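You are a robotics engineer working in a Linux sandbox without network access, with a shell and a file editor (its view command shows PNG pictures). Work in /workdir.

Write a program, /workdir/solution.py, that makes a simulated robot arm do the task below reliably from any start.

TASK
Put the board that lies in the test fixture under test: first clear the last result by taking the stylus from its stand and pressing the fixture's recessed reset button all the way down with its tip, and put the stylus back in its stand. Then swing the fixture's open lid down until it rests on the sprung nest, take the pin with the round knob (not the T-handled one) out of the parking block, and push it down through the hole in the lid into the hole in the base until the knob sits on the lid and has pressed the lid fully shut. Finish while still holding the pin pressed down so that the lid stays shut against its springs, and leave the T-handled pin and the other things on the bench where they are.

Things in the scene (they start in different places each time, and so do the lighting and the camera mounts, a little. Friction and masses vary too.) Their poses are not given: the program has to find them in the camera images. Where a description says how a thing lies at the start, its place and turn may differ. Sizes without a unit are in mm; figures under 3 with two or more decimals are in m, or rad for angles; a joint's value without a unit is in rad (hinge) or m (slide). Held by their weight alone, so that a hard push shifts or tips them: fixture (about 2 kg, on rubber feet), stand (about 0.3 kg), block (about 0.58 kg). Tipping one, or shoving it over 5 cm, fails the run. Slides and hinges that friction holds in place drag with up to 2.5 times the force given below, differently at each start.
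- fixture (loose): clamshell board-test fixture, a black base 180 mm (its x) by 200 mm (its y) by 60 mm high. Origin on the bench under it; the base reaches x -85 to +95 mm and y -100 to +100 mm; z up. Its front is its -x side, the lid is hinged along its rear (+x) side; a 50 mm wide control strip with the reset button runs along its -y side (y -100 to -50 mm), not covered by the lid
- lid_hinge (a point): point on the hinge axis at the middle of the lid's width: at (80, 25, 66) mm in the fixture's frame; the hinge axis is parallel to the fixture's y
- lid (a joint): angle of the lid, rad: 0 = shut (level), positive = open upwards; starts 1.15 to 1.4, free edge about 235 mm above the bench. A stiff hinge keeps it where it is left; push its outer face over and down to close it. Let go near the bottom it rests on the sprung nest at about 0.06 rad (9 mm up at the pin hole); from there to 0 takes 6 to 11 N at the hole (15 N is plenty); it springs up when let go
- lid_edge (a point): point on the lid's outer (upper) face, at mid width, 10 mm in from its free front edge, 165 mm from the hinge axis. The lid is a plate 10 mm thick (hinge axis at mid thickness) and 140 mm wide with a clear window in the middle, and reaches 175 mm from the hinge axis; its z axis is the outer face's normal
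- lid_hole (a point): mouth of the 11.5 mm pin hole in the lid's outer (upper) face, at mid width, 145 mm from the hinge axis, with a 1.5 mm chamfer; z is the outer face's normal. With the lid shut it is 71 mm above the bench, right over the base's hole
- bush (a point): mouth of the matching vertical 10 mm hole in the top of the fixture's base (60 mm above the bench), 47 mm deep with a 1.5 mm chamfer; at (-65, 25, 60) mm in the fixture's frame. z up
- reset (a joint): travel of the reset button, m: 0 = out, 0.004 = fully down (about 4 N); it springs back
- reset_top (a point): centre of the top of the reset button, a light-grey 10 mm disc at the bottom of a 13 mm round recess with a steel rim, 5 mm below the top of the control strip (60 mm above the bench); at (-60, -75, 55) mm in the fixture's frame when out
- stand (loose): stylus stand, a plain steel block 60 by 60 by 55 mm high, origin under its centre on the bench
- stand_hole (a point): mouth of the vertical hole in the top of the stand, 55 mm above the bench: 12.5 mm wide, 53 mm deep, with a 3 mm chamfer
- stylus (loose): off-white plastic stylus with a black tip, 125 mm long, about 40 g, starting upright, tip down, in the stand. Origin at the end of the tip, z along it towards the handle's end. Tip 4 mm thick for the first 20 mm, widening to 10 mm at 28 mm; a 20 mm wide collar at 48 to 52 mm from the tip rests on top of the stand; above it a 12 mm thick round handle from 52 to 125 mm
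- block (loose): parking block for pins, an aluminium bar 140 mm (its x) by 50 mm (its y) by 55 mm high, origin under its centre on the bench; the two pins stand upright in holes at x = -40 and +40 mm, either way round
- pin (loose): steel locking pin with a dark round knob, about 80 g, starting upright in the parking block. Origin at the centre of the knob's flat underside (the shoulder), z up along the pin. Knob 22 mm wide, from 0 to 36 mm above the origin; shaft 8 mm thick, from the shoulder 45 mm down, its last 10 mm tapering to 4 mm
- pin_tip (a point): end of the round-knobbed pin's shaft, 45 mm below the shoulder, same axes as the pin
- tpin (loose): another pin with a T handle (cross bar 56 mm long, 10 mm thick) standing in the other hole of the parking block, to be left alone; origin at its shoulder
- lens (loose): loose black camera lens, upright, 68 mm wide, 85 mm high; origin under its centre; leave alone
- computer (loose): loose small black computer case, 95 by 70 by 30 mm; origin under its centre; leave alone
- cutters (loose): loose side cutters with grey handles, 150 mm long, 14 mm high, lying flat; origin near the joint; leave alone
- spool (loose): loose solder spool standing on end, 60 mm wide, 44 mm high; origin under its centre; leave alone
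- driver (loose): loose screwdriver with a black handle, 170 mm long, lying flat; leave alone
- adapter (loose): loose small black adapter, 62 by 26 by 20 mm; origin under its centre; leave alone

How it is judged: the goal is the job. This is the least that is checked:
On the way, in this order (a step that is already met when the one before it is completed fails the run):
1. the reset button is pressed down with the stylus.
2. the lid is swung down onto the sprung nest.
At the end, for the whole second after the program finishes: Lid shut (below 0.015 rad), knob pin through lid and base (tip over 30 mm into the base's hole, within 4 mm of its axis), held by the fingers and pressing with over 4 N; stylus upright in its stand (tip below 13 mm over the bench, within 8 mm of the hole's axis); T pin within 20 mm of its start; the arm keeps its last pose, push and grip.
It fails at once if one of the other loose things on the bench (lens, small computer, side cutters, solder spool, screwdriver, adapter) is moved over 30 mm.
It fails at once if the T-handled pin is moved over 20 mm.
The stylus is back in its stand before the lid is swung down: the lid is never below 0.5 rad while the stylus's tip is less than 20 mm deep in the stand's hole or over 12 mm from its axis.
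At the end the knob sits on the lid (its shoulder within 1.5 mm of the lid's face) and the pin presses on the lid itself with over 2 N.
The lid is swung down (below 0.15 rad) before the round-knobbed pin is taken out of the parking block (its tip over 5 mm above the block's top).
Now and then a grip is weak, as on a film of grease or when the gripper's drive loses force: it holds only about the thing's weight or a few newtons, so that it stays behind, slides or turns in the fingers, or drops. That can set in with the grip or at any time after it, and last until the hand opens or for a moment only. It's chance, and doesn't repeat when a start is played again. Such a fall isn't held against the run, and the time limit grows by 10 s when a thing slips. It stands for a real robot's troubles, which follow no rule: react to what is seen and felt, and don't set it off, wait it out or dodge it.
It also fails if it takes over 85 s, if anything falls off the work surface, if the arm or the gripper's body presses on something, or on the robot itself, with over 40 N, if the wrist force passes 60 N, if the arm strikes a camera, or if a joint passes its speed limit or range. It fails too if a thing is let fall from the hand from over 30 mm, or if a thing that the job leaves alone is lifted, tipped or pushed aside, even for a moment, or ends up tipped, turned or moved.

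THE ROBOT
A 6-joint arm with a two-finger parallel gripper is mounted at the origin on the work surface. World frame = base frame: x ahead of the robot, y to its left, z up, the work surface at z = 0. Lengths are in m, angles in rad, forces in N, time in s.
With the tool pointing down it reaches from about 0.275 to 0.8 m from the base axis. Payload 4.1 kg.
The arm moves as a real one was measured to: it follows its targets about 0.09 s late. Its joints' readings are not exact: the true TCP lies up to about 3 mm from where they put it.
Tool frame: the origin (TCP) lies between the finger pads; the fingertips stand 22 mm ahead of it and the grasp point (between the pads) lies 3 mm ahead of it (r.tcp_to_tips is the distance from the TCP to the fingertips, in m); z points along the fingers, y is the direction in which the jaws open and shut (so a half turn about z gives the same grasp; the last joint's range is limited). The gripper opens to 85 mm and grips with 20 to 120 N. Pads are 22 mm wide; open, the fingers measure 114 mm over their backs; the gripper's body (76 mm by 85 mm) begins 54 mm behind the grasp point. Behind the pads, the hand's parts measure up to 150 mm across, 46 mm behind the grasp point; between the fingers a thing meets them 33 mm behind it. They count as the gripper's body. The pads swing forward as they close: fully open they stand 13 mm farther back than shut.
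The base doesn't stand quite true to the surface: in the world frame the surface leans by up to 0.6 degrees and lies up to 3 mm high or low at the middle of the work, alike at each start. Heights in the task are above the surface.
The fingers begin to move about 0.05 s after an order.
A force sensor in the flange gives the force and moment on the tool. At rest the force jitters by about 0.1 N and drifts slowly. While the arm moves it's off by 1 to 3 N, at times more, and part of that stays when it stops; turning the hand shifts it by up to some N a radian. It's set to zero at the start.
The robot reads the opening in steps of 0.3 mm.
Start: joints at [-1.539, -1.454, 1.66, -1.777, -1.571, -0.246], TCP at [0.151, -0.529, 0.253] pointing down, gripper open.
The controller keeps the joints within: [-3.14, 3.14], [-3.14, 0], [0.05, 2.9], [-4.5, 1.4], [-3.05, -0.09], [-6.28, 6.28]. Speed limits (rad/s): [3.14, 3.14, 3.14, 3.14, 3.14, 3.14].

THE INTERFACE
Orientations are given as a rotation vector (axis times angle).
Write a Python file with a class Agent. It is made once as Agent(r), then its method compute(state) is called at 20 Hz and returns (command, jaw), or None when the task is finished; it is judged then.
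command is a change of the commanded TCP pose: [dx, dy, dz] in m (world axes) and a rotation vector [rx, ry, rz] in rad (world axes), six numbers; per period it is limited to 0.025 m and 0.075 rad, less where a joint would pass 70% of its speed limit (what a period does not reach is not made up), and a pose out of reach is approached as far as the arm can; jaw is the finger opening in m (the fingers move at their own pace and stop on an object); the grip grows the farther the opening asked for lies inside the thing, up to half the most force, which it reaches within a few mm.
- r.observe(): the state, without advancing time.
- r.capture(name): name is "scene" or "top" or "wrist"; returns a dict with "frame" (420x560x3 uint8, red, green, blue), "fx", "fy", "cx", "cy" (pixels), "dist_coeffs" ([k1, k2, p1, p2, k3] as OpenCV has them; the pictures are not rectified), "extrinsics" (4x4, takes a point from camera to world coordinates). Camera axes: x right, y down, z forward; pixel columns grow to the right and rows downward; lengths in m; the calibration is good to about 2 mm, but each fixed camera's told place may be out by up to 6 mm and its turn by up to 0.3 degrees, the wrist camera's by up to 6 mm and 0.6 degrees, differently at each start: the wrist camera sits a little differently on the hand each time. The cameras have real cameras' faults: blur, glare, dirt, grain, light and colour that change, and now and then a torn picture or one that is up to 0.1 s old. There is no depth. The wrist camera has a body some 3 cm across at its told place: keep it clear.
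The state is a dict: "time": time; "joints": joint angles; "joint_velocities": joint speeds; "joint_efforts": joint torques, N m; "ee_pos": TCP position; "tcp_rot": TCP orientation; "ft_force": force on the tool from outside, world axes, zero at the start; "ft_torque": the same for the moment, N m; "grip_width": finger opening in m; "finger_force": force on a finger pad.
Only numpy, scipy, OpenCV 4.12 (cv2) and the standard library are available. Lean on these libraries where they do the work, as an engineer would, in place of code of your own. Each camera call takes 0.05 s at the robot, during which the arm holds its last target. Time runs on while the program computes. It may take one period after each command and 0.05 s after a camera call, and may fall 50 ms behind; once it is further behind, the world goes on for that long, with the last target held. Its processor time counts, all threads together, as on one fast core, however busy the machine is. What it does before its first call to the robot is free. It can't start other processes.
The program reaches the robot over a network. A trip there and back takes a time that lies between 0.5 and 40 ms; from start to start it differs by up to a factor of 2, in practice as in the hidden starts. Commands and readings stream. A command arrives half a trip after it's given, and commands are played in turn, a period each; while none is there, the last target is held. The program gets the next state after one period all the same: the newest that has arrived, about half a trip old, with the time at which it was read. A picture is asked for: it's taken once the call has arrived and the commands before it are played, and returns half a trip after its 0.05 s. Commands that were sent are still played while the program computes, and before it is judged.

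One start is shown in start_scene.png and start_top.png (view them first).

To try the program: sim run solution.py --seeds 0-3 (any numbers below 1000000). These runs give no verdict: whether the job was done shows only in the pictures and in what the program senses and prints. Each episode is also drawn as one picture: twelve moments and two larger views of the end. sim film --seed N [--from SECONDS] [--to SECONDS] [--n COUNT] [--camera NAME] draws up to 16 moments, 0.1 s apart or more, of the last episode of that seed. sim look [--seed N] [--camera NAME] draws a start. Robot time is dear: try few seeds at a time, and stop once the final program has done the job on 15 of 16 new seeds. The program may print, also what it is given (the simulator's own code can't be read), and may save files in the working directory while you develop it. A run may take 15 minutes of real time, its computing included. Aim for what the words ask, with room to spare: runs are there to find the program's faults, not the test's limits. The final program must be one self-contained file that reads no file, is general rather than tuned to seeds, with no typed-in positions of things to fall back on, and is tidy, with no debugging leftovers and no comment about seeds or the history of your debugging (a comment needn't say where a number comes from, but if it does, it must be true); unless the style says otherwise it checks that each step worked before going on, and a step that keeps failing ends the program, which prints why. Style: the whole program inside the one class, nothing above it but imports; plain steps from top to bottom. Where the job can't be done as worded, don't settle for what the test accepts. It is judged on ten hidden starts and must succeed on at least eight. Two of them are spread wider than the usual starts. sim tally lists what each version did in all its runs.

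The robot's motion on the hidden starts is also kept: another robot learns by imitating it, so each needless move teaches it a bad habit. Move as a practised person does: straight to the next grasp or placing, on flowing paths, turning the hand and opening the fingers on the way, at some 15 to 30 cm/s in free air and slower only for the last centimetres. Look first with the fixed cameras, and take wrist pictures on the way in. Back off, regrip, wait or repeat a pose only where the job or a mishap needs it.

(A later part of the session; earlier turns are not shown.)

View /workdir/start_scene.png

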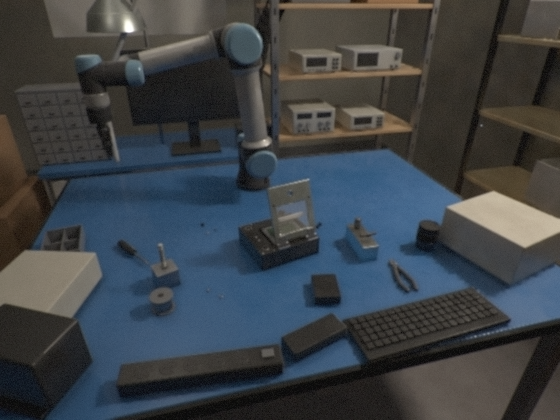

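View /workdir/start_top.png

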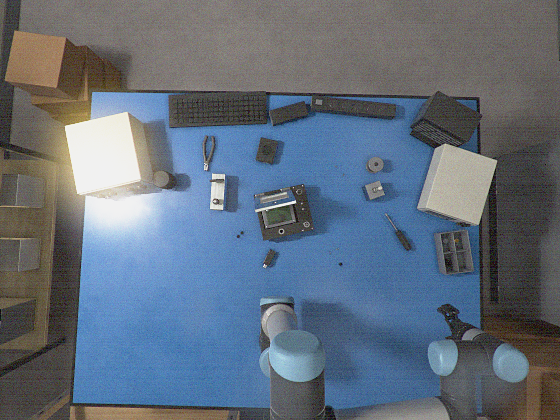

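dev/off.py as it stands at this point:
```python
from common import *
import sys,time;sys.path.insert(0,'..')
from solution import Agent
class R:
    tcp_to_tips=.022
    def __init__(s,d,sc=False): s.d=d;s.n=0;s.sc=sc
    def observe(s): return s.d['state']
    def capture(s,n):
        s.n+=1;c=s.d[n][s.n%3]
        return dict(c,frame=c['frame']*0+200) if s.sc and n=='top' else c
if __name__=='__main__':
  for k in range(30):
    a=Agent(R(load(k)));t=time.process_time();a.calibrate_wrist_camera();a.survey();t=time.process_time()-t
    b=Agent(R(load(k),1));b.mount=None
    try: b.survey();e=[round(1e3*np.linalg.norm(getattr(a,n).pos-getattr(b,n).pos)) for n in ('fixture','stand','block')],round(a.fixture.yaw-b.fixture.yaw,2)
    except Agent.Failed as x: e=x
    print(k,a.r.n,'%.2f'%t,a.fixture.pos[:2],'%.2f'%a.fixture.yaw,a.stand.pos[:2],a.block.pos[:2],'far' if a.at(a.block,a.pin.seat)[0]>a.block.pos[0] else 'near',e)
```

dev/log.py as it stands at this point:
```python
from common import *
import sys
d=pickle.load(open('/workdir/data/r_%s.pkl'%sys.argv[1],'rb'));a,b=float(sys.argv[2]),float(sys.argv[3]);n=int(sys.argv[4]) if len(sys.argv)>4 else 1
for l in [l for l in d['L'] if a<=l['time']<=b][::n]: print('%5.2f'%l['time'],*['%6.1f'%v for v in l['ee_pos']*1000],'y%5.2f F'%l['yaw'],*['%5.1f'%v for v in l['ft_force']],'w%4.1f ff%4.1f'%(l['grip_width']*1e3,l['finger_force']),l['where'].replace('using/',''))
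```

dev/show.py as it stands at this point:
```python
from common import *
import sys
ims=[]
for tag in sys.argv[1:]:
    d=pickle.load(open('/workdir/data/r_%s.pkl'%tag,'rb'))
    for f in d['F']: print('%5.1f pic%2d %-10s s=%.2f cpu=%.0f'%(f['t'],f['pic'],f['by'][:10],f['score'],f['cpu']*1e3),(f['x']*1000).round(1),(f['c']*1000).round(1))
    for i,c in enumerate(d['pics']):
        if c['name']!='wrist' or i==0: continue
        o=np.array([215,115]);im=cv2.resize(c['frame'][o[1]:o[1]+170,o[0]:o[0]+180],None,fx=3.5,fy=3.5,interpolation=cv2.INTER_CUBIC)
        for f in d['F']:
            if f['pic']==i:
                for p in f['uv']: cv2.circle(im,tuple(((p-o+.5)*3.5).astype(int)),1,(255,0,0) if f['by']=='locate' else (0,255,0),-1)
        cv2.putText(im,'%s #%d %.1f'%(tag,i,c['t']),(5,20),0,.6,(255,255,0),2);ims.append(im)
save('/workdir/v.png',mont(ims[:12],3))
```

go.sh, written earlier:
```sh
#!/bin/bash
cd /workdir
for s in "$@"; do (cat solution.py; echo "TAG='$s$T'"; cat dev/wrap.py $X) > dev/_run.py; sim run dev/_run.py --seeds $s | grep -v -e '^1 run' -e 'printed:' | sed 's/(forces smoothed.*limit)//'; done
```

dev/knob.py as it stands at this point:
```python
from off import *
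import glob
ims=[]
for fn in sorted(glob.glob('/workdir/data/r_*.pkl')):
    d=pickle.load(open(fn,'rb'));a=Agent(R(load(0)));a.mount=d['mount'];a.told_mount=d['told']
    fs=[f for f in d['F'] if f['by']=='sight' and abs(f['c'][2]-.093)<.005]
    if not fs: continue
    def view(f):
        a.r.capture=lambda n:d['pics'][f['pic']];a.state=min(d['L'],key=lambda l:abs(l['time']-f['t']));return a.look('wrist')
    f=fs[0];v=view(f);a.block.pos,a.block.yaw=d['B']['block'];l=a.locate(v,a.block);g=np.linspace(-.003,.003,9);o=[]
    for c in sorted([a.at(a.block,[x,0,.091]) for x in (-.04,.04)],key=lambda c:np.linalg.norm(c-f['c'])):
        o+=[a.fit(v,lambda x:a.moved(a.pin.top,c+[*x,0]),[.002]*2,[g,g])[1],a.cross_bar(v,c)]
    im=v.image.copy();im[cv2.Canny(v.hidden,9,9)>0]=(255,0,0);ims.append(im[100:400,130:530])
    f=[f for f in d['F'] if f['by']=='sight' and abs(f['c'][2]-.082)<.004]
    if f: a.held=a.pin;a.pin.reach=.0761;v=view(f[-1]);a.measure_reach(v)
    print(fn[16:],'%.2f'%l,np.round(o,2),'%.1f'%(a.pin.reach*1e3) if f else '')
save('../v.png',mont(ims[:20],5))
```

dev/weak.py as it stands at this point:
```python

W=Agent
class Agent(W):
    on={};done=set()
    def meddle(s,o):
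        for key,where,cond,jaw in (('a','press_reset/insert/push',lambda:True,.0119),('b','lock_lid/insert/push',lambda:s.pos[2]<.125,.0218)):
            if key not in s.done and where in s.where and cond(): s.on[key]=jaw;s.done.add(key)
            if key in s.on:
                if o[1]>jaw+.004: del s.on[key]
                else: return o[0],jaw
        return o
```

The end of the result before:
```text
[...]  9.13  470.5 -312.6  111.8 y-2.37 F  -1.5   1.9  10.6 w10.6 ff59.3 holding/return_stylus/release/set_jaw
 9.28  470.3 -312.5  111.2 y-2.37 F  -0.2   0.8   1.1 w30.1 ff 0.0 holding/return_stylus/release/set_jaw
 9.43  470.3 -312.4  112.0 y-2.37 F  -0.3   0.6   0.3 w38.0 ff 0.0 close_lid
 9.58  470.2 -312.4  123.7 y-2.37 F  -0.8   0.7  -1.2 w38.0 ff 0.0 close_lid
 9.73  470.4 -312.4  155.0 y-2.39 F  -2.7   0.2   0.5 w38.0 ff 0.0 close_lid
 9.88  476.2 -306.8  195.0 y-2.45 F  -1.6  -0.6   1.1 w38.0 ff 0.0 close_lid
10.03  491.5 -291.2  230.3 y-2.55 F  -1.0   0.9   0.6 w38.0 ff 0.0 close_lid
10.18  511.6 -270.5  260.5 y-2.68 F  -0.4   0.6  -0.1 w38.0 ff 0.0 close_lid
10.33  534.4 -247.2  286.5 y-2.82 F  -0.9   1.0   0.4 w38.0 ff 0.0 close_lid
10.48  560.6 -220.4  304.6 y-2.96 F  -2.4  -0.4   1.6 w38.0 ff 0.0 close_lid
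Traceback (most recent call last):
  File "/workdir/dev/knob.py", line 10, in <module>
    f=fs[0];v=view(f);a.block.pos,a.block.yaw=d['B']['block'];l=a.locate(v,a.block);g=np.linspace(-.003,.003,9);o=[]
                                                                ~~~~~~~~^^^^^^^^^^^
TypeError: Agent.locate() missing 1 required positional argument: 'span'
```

```bash
cd /workdir/dev; sed -i 's/a.locate(v,a.block)/a.locate(v,a.block,.02)/' knob.py; python3 knob.py | cut -c1-48 | paste - -; python3 - <<'E'
from off import *
class A(Agent):
    def find_rectangle(s,*a):
        r=Agent.find_rectangle(*a);s.o.append(r);return r
T=[];S=[]
for k in range(30):
    a=A(R(load(k)));a.o=[];a.survey();b=A(R(load(k),1));b.o=[]
    try:b.survey()
    except Agent.Failed: pass
    T.append([r[2] for r in a.o[:3]]);S.append([q[2]*(1 if np.linalg.norm(q[0]-r[0])<9 else -1) for r,q in zip(a.o,b.o[-3:])])
print(np.sort(np.array(T).T).round(2)[:,:8]);print(np.sort(np.array(S).T).round(2))
E
sed -i 's#/insert/push#/insert/insert/push#g' weak.py; X=dev/weak.py T=w ./go.sh 26; python3 log.py 26w 7 12 3;  python3 log.py 26w 22 32 4
```

```text
0.pkl 0.88 [0.83 0.3  0.   0.45] 74.3	1.pkl 0.99 [0.84 0.21 0.   0.37] 75.4
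11.pkl 0.98 [0.8  0.24 0.   0.54] 75.4	12.pkl 0.66 [0.86 0.18 0.23 0.88] 80.7
13.pkl 0.99 [0.8  0.29 0.   0.72] 75.0	14.pkl 0.81 [0.81 0.3  0.22 0.28] 76.9
15.pkl 0.95 [0.79 0.19 0.   0.33] 75.4	16.pkl 0.98 [0.87 0.29 0.   0.34] 76.6
17.pkl 0.80 [0.81 0.31 0.15 0.69] 76.1	18.pkl 0.98 [0.93 0.2  0.   0.16] 76.2
19.pkl 0.98 [0.83 0.37 0.   0.66] 75.9	2.pkl 0.98 [0.81 0.27 0.   0.44] 75.8
20.pkl 0.97 [0.78 0.28 0.   0.55] 76.9	21.pkl 0.81 [0.78 0.46 0.   0.53] 74.7
22.pkl 0.73 [0.81 0.41 0.19 0.44] 76.7	23.pkl 0.73 [0.75 0.25 0.   0.38] 76.1
24.pkl 0.72 [0.77 0.16 0.17 0.38] 74.0	25w.pkl 0.81 [0.78 0.42 0.18 0.58] 75.4
3.pkl 0.95 [0.81 0.27 0.19 0.58] 74.9	4.pkl 0.87 [0.9  0.31 0.   0.81] 74.8
5.pkl 0.96 [0.87 0.26 0.   0.87] 75.4	6.pkl 0.98 [0.9  0.22 0.   0.4 ] 76.4
9.pkl 0.98 [0.82 0.17 0.   0.32] 75.5	
[[0.65 0.75 0.75 0.76 0.76 0.79 0.79 0.79]
 [0.75 0.76 0.78 0.79 0.82 0.82 0.82 0.83]
 [0.81 0.82 0.82 0.83 0.85 0.87 0.88 0.88]]
[[-0.54 -0.45  0.43  0.45  0.46  0.47  0.49  0.5   0.51  0.51  0.51  0.52  0.53  0.53  0.53  0.53  0.55  0.55  0.56  0.57  0.58  0.59  0.6   0.6   0.61  0.61
   0.65  0.65  0.65  0.68]
 [-0.52 -0.42 -0.33 -0.29  0.31  0.32  0.38  0.4   0.4   0.41  0.42  0.44  0.45  0.45  0.46  0.49  0.5   0.51  0.51  0.51  0.51  0.53  0.55  0.55  0.59  0.59
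   0.6   0.6   0.62  0.64]
 [-0.49 -0.49 -0.49 -0.49 -0.48 -0.47 -0.47 -0.46 -0.46 -0.44 -0.43 -0.43  0.44  0.45  0.49  0.51  0.51  0.51  0.52  0.53  0.53  0.54  0.54  0.56  0.56  0.6
   0.6   0.62  0.64  0.72]]
seed 26: ran (39.0 s, 0.23 s of it while the program computed)
  peaks : {'wrist_N': 24.5, 'joint_speed': 0.39}
    11.2 s: the grip on the stylus is weak: gripping afresh while it stands on the button
    31.3 s: the pin is not pressed home in a firm grip
    36.2 s: the pin is not pressed home in a firm grip
    37.7 s: done: the pin holds the lid shut 0/15.1/r100.0 1/4.2/r86.0 1/11.2/r77.0 gap 18.3 F [-5.2  1.3 21. ]
seed 26 drawn, picture: /workdir/pics/film_63_26.png
 7.02  560.6 -154.6  234.7 y-2.19 F  -0.1  -0.3  -0.6 w10.6 ff58.4 holding/press_reset/insert/insert/travel/follow
 7.17  565.6 -194.8  234.4 y-2.19 F   0.3  -0.8  -0.4 w10.6 ff58.4 holding/press_reset/insert/insert/travel/follow
 7.32  568.6 -220.7  226.0 y-2.19 F  -0.1  -2.0  -1.0 w10.6 ff58.4 holding/press_reset/insert/insert/travel/follow
 7.53  568.9 -225.0  205.3 y-2.19 F   0.1  -0.4   0.3 w10.6 ff58.4 holding/press_reset/insert/insert/glide/follow
 7.67  573.1 -225.5  194.3 y-2.19 F  -0.6   0.6  -0.1 w10.6 ff58.4 holding/press_reset/insert/insert/glide/follow
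 7.83  578.7 -226.0  176.9 y-2.19 F   1.0   1.2  -1.5 w10.6 ff58.4 holding/press_reset/insert/insert/glide/follow
 7.97  578.9 -225.9  167.0 y-2.19 F   0.8   0.2  -2.0 w11.9 ff 3.9 holding/press_reset/insert/insert/push
 8.12  579.0 -226.0  163.9 y-2.19 F   0.2  -0.2  -1.1 w11.9 ff 1.8 holding/press_reset/insert/insert/push
 8.28  579.0 -226.0  160.9 y-2.19 F  -0.4  -0.2  -0.6 w11.9 ff 1.8 holding/press_reset/insert/insert/push
 8.43  579.0 -226.0  157.9 y-2.19 F  -0.4   0.3   0.8 w11.9 ff 1.9 holding/press_reset/insert/insert/push
 8.57  579.1 -226.0  156.1 y-2.19 F   0.2   0.0   1.9 w11.9 ff 1.9 holding/press_reset/insert/insert/push
 8.72  579.1 -226.1  155.1 y-2.19 F  -0.4   0.2   2.6 w11.9 ff 1.9 holding/press_reset/insert/insert/push
 8.88  579.2 -226.1  154.1 y-2.19 F   0.1   0.1   3.0 w11.9 ff 2.0 holding/press_reset/insert/insert/push
 9.03  579.2 -226.1  153.2 y-2.19 F  -0.4   0.2   4.0 w11.9 ff 2.1 holding/press_reset/insert/insert/push
 9.18  579.2 -226.1  152.2 y-2.19 F  -0.3   0.7   4.0 w11.9 ff 2.1 holding/press_reset/insert/insert/push
 9.32  579.2 -226.1  151.1 y-2.19 F  -0.6   0.1   4.3 w11.9 ff 2.1 holding/press_reset/insert/insert/push
 9.47  579.2 -226.1  150.1 y-2.19 F  -0.1   0.3   4.7 w11.9 ff 2.1 holding/press_reset/insert/insert/push
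 9.62  579.2 -226.1  149.0 y-2.19 F   0.5   0.2   3.9 w11.9 ff 2.1 holding/press_reset/insert/insert/push
 9.78  579.2 -226.1  147.9 y-2.19 F   0.4   0.6   4.2 w11.9 ff 2.1 holding/press_reset/insert/insert/push
 9.93  579.2 -226.1  146.9 y-2.19 F   0.2   0.8   3.9 w11.9 ff 2.1 holding/press_reset/insert/insert/push
10.07  579.2 -226.1  145.9 y-2.19 F  -0.2   0.4   4.2 w11.9 ff 2.1 holding/press_reset/insert/insert/push
10.22  579.2 -226.1  144.8 y-2.19 F  -0.3  -0.0   4.1 w11.9 ff 2.1 holding/press_reset/insert/insert/push
10.38  579.2 -226.1  143.7 y-2.19 F  -0.2   0.2   4.2 w11.9 ff 2.1 holding/press_reset/insert/insert/push
10.53  579.2 -226.1  142.7 y-2.19 F  -0.4   0.5   4.1 w11.9 ff 2.1 holding/press_reset/insert/insert/push
10.68  579.2 -226.1  141.7 y-2.19 F   0.1   1.1   4.2 w11.9 ff 2.1 holding/press_reset/insert/insert/push
10.82  579.2 -226.1  140.6 y-2.19 F  -0.3   1.0   4.0 w11.9 ff 2.1 holding/press_reset/insert/insert/push
10.97  579.2 -226.1  139.5 y-2.19 F  -0.9   1.0   4.1 w11.9 ff 2.1 holding/press_reset/insert/insert/push
11.12  579.2 -226.1  138.5 y-2.19 F  -0.1   1.1   4.7 w11.9 ff 2.1 holding/press_reset/insert/insert/push
11.28  579.1 -226.0  137.4 y-2.19 F   0.3   0.9  -0.5 w16.6 ff 0.0 holding/press_reset/hold
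11.43  579.1 -226.0  137.1 y-2.19 F   0.6   0.4  -0.7 w17.2 ff 0.0 holding/press_reset/grip/set_jaw
11.57  579.1 -226.0  137.1 y-2.19 F   0.4   0.1  -0.0 w10.6 ff58.4 holding/press_reset/glide/follow
11.72  578.9 -225.9  139.1 y-2.19 F  -0.1   0.6  -1.3 w10.6 ff58.4 holding/press_reset/hold
11.88  579.1 -226.0  142.1 y-2.19 F   0.1  -0.2  -1.7 w10.6 ff58.4 holding/press_reset/hold
22.03  583.2 -125.3  166.9 y-3.04 F  -1.2  -2.1   5.4 w38.0 ff 2.2 close_lid
22.23  568.2 -126.8  131.7 y-3.04 F  -3.6  -1.0   4.3 w38.0 ff 2.0 close_lid
22.43  563.5 -127.3  111.6 y-3.04 F  -1.5  -1.4   3.7 w38.0 ff 1.7 close_lid
22.63  562.5 -127.4  103.6 y-3.04 F  -1.2  -2.5   3.3 w38.0 ff 1.7 close_lid
22.83  562.1 -127.2  103.1 y-3.04 F  -0.8  -0.1  -0.7 w38.0 ff 0.0 close_lid/glide/follow
23.03  562.3 -127.2  125.8 y-3.04 F  -0.2   0.7   0.2 w38.0 ff 0.0 holding/approach/travel/follow
23.30  561.3 -130.9  148.6 y-3.04 F   0.9   2.1  -1.2 w38.0 ff 0.0 holding/approach/travel/follow
23.50  553.7 -167.8  171.3 y-3.04 F  -1.0   0.6  -0.2 w38.0 ff 0.0 holding/approach/travel/follow
23.70  541.8 -221.5  175.9 y-3.04 F   0.2   0.7  -0.5 w38.0 ff 0.0 holding/approach/travel/follow
23.90  529.9 -275.7  175.9 y-3.04 F  -0.5   0.7  -1.0 w38.0 ff 0.0 holding/approach/travel/follow
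24.10  519.9 -321.3  175.2 y-3.04 F  -1.9  -0.7   0.5 w38.0 ff 0.0 holding/approach/travel/follow
24.30  516.8 -335.4  155.7 y-3.04 F  -0.1   0.3   0.1 w38.0 ff 0.0 holding/glide/follow
24.57  519.2 -336.2  134.1 y-3.04 F  -0.3  -0.3  -0.2 w38.0 ff 0.0 holding/glide/follow
24.77  526.1 -337.8  107.9 y-3.04 F  -0.2  -1.4   0.4 w38.0 ff 0.0 holding/glide/follow
24.97  526.5 -337.8   89.1 y-3.04 F  -0.3  -0.5  -0.1 w38.0 ff 0.0 holding/grip/set_jaw
25.17  526.7 -337.9   88.0 y-3.04 F   0.3   0.5   1.1 w20.1 ff58.7 holding/grip/set_jaw
25.37  526.5 -337.8   90.7 y-3.04 F  -0.1   0.1  -2.0 w20.1 ff58.6 holding/lock_lid/insert/insert/travel/follow
25.57  526.5 -337.7  119.0 y-3.04 F  -0.5  -0.0  -3.1 w20.1 ff58.6 holding/lock_lid/insert/insert/travel/follow
25.77  527.2 -335.6  172.2 y-3.04 F   0.4  -1.5   0.1 w20.1 ff58.6 holding/lock_lid/insert/insert/travel/follow
25.97  531.9 -306.5  206.7 y-3.04 F  -0.5  -1.3  -0.3 w20.1 ff58.6 holding/lock_lid/insert/insert/travel/follow
26.17  540.5 -253.1  215.8 y-3.04 F   0.0   0.1  -2.1 w20.1 ff58.6 holding/lock_lid/insert/insert/travel/follow
26.37  549.4 -198.4  221.5 y-3.04 F  -0.3  -0.8  -1.4 w20.1 ff58.6 holding/lock_lid/insert/insert/travel/follow
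26.57  557.7 -147.1  223.8 y-3.04 F   0.9   1.0  -0.6 w20.1 ff58.6 holding/lock_lid/insert/insert/travel/follow
26.77  560.8 -127.6  208.4 y-3.04 F  -0.5   1.2  -1.7 w20.1 ff58.6 holding/lock_lid/insert/insert/glide/follow
27.03  561.3 -127.1  187.2 y-3.04 F  -0.9   0.7  -1.1 w20.1 ff58.6 holding/lock_lid/insert/insert/glide/follow
27.23  561.3 -126.7  166.3 y-3.04 F  -0.1   0.1  -1.0 w20.1 ff58.6 holding/lock_lid/insert/insert/push
27.43  561.5 -126.8  160.3 y-3.04 F  -0.5   0.9  -0.6 w20.1 ff58.6 holding/lock_lid/insert/insert/push
27.63  561.5 -126.8  154.9 y-3.04 F   0.3   0.1  -0.2 w20.1 ff58.6 holding/lock_lid/insert/insert/push
27.83  561.5 -126.8  147.1 y-3.04 F   0.3   0.2  -0.8 w20.1 ff58.6 holding/lock_lid/insert/insert/push
28.03  561.5 -126.8  139.1 y-3.04 F   0.2  -0.4  -0.5 w20.1 ff58.6 holding/lock_lid/insert/insert/push
28.23  561.5 -126.8  131.1 y-3.04 F  -0.4   0.3  -0.8 w20.1 ff58.6 holding/lock_lid/insert/insert/push
28.43  561.4 -126.8  123.1 y-3.04 F  -0.1   0.0  -1.1 w21.9 ff 3.5 holding/lock_lid/insert/insert/push
28.63  561.5 -126.8  115.1 y-3.04 F  -0.1   0.7  -0.7 w21.9 ff 3.5 holding/lock_lid/insert/insert/push
28.83  561.9 -127.0  110.1 y-3.04 F   0.7   0.3   8.0 w21.9 ff 4.2 holding/lock_lid/insert/insert/push
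29.03  562.0 -127.1  108.4 y-3.04 F   0.3   0.1   8.8 w21.9 ff 4.4 holding/lock_lid/insert/insert/push
29.23  562.0 -127.1  107.0 y-3.04 F  -0.4  -0.8   8.9 w21.9 ff 4.5 holding/lock_lid/insert/insert/push
29.43  562.0 -127.1  105.7 y-3.04 F  -1.0  -0.2   9.1 w21.9 ff 4.7 holding/lock_lid/insert/insert/push
29.63  562.0 -127.1  104.2 y-3.04 F  -0.6  -0.5   9.5 w21.9 ff 4.8 holding/lock_lid/insert/insert/push
29.83  562.0 -127.1  102.9 y-3.04 F  -1.5   0.1   9.8 w21.9 ff 5.0 holding/lock_lid/insert/insert/push
30.03  562.0 -127.1  101.5 y-3.04 F  -1.7   0.1  10.0 w21.9 ff 5.1 holding/lock_lid/insert/insert/push
30.23  562.0 -127.1  100.1 y-3.04 F  -1.2  -0.3  10.5 w21.9 ff 5.3 holding/lock_lid/insert/insert/push
30.43  562.0 -127.1   98.7 y-3.04 F  -0.9  -0.4  11.2 w21.9 ff 5.4 holding/lock_lid/insert/insert/push
30.63  562.0 -127.1   97.3 y-3.04 F  -0.9  -1.0  11.3 w21.9 ff 5.5 holding/lock_lid/insert/insert/push
30.83  562.0 -127.1   95.9 y-3.04 F  -1.3   0.0  11.8 w21.9 ff 5.6 holding/lock_lid/insert/insert/push
31.03  562.0 -127.1   94.6 y-3.04 F  -3.0  -0.0  12.7 w21.9 ff 6.6 holding/lock_lid/insert/insert/push
31.23  562.1 -127.2   94.2 y-3.04 F  -7.5   1.8  23.4 w21.9 ff11.6 holding/lock_lid/hold
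31.43  562.1 -127.8   94.2 y-3.04 F   0.6 -10.1   9.4 w26.4 ff 4.4 holding/release/set_jaw
31.63  561.6 -127.2   93.8 y-3.04 F  -0.0  -0.3  -0.2 w38.0 ff 0.2 holding/approach/travel/follow
31.83  561.3 -126.8  112.7 y-3.04 F   0.5   0.2  -1.6 w38.0 ff 0.0 holding/approach/travel/follow
```

```bash
cd /workdir/dev; python3 log.py 26w 31.8 38 3 | cut -c1-105; python3 show.py 26w | tail -7; python3 - <<'E'
import cv2
a=cv2.imread('/workdir/v.png');cv2.imwrite('/workdir/v.png',a[595:])
E
```

View /workdir/v.png

```text
31.83  561.3 -126.8  112.7 y-3.04 F   0.5   0.2  -1.6 w38.0 ff 0.0 holding/approach/travel/follow
31.98  561.5 -126.9  145.1 y-3.04 F   0.6   1.4  -1.4 w38.0 ff 0.0 holding/approach/travel/follow
32.13  561.7 -127.1  173.7 y-3.04 F  -0.1  -0.2   0.1 w38.0 ff 0.0 holding/approach/travel/follow
32.28  561.7 -127.1  181.6 y-3.04 F  -0.1   0.7   0.1 w38.0 ff 0.0 holding/approach/travel/follow
32.49  561.4 -127.1  169.5 y-3.04 F   0.0  -0.6   1.5 w38.0 ff 0.0 holding/glide/follow
32.64  559.7 -127.7  151.3 y-3.04 F  -0.6   0.4  -0.1 w38.0 ff 0.0 holding/glide/follow
32.79  558.1 -128.3  129.5 y-3.04 F  -0.4   1.3  -1.1 w38.0 ff 0.0 holding/glide/follow
32.94  557.8 -128.2  115.8 y-3.04 F  -0.5  -0.6  -2.1 w38.0 ff 0.0 holding/grip/set_jaw
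33.09  558.0 -128.3  114.5 y-3.04 F  -1.7   0.4   6.8 w19.5 ff61.6 holding/grip/set_jaw
33.24  558.0 -128.3  114.6 y-3.04 F  -0.9  -0.1   3.3 w19.5 ff58.9 holding/lock_lid/push
33.39  558.1 -128.4  113.9 y-3.04 F   0.2   0.4   2.5 w20.9 ff25.2 holding/lock_lid/push
33.54  558.1 -128.3  112.8 y-3.04 F  -0.3   0.2   2.5 w20.9 ff24.4 holding/lock_lid/push
33.69  558.1 -128.3  111.8 y-3.04 F   0.5   0.2   3.2 w20.9 ff24.4 holding/lock_lid/push
33.84  558.1 -128.3  110.7 y-3.04 F   0.2   0.1   2.8 w20.9 ff24.4 holding/lock_lid/push
33.99  558.1 -128.3  109.7 y-3.04 F   0.1   0.3   2.2 w21.1 ff24.4 holding/lock_lid/push
34.14  558.1 -128.3  108.6 y-3.04 F   0.0   0.3   1.8 w21.1 ff24.4 holding/lock_lid/push
34.29  558.1 -128.3  107.6 y-3.04 F   0.1  -0.1   2.4 w21.1 ff24.4 holding/lock_lid/push
34.44  558.1 -128.3  106.5 y-3.04 F   0.2   0.6   2.8 w21.1 ff24.4 holding/lock_lid/push
34.59  558.1 -128.3  105.5 y-3.04 F  -0.2   0.3   2.8 w21.1 ff24.4 holding/lock_lid/push
34.74  558.1 -128.3  104.4 y-3.04 F  -0.6   0.8   3.4 w21.1 ff24.4 holding/lock_lid/push
34.89  558.1 -128.3  103.3 y-3.04 F  -0.4   0.8   2.7 w21.1 ff24.4 holding/lock_lid/push
35.04  558.1 -128.3  102.3 y-3.04 F  -0.6   0.4   2.7 w21.1 ff24.4 holding/lock_lid/push
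35.19  558.1 -128.3  101.2 y-3.04 F  -0.3   0.1   2.5 w21.1 ff24.4 holding/lock_lid/push
35.34  558.1 -128.3  100.2 y-3.04 F  -1.1   0.1   2.2 w21.1 ff24.4 holding/lock_lid/push
35.49  558.1 -128.3   99.2 y-3.04 F  -0.6  -0.1   3.0 w21.4 ff24.4 holding/lock_lid/push
35.64  558.1 -128.3   98.1 y-3.04 F  -0.4   0.3   2.7 w21.4 ff24.4 holding/lock_lid/push
35.79  558.1 -128.3   97.1 y-3.04 F  -0.2  -0.1   2.5 w21.4 ff24.4 holding/lock_lid/push
35.94  558.1 -128.3   96.0 y-3.04 F  -0.9   0.3   2.2 w21.4 ff24.4 holding/lock_lid/hold
36.09  558.2 -128.4   95.6 y-3.04 F  -1.1   0.3   5.8 w21.4 ff24.4 holding/lock_lid/hold
36.24  558.2 -128.4   95.7 y-3.04 F  -1.1   0.6   5.6 w21.4 ff24.4 holding/release/set_jaw
36.39  558.0 -128.3   95.2 y-3.04 F   0.2   0.3  -0.3 w37.8 ff 0.0 holding/glide/follow
36.54  557.8 -128.2   97.5 y-3.04 F  -0.5   0.6  -1.6 w38.0 ff 0.0 holding/glide/follow
36.69  558.0 -128.3  110.5 y-3.04 F  -0.8   0.7   0.2 w38.0 ff 0.0 holding/grip/set_jaw
36.84  558.1 -128.3  114.5 y-3.04 F   0.0   0.1   0.6 w25.9 ff 0.0 holding/grip/set_jaw
36.99  558.1 -128.4  114.8 y-3.04 F  -0.4   0.0   3.6 w19.5 ff59.1 holding/lock_lid/push
37.14  558.2 -128.4  114.6 y-3.04 F  -2.5   1.2  10.9 w19.5 ff59.9 holding/lock_lid/push
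37.29  558.3 -128.5  113.8 y-3.04 F  -3.4   1.5  12.0 w19.5 ff60.1 holding/lock_lid/push
37.44  558.6 -128.6  113.3 y-3.04 F  -4.9   1.3  20.3 w19.5 ff61.0 holding/lock_lid/hold
37.59  558.7 -128.6  113.2 y-3.04 F  -5.5   1.6  22.2 w19.5 ff61.3 holding/lock_lid/hold
 24.3 pic 7 locate     s=0.90 cpu=7 [10.4 -1.8 -0.9 -4.9] [ 488.4 -347.5   56. ]
 24.3 pic 7 sight      s=0.91 cpu=4 [-0.5 -0.3] [ 526.7 -337.9   91.5]
 26.8 pic 8 locate     s=0.91 cpu=12 [ 0.6  0.1  0.4 -2.1] [ 590.  -167.8   74.2]
 26.8 pic 8 measure_re s=0.60 cpu=4 [0. 0.] [ 1.2 -0.3 -1. ]
 26.8 pic 8 sight      s=0.83 cpu=4 [0.1 0.2] [ 561.5 -126.9   82.5]
 32.3 pic 9 locate     s=0.62 cpu=12 [-1.8  0.9 -0.1 18.5] [ 588.7 -167.7   74.1]
 32.3 pic 9 sight      s=0.86 cpu=4 [-1.3 -0.9] [ 558.  -128.3  118. ]
```

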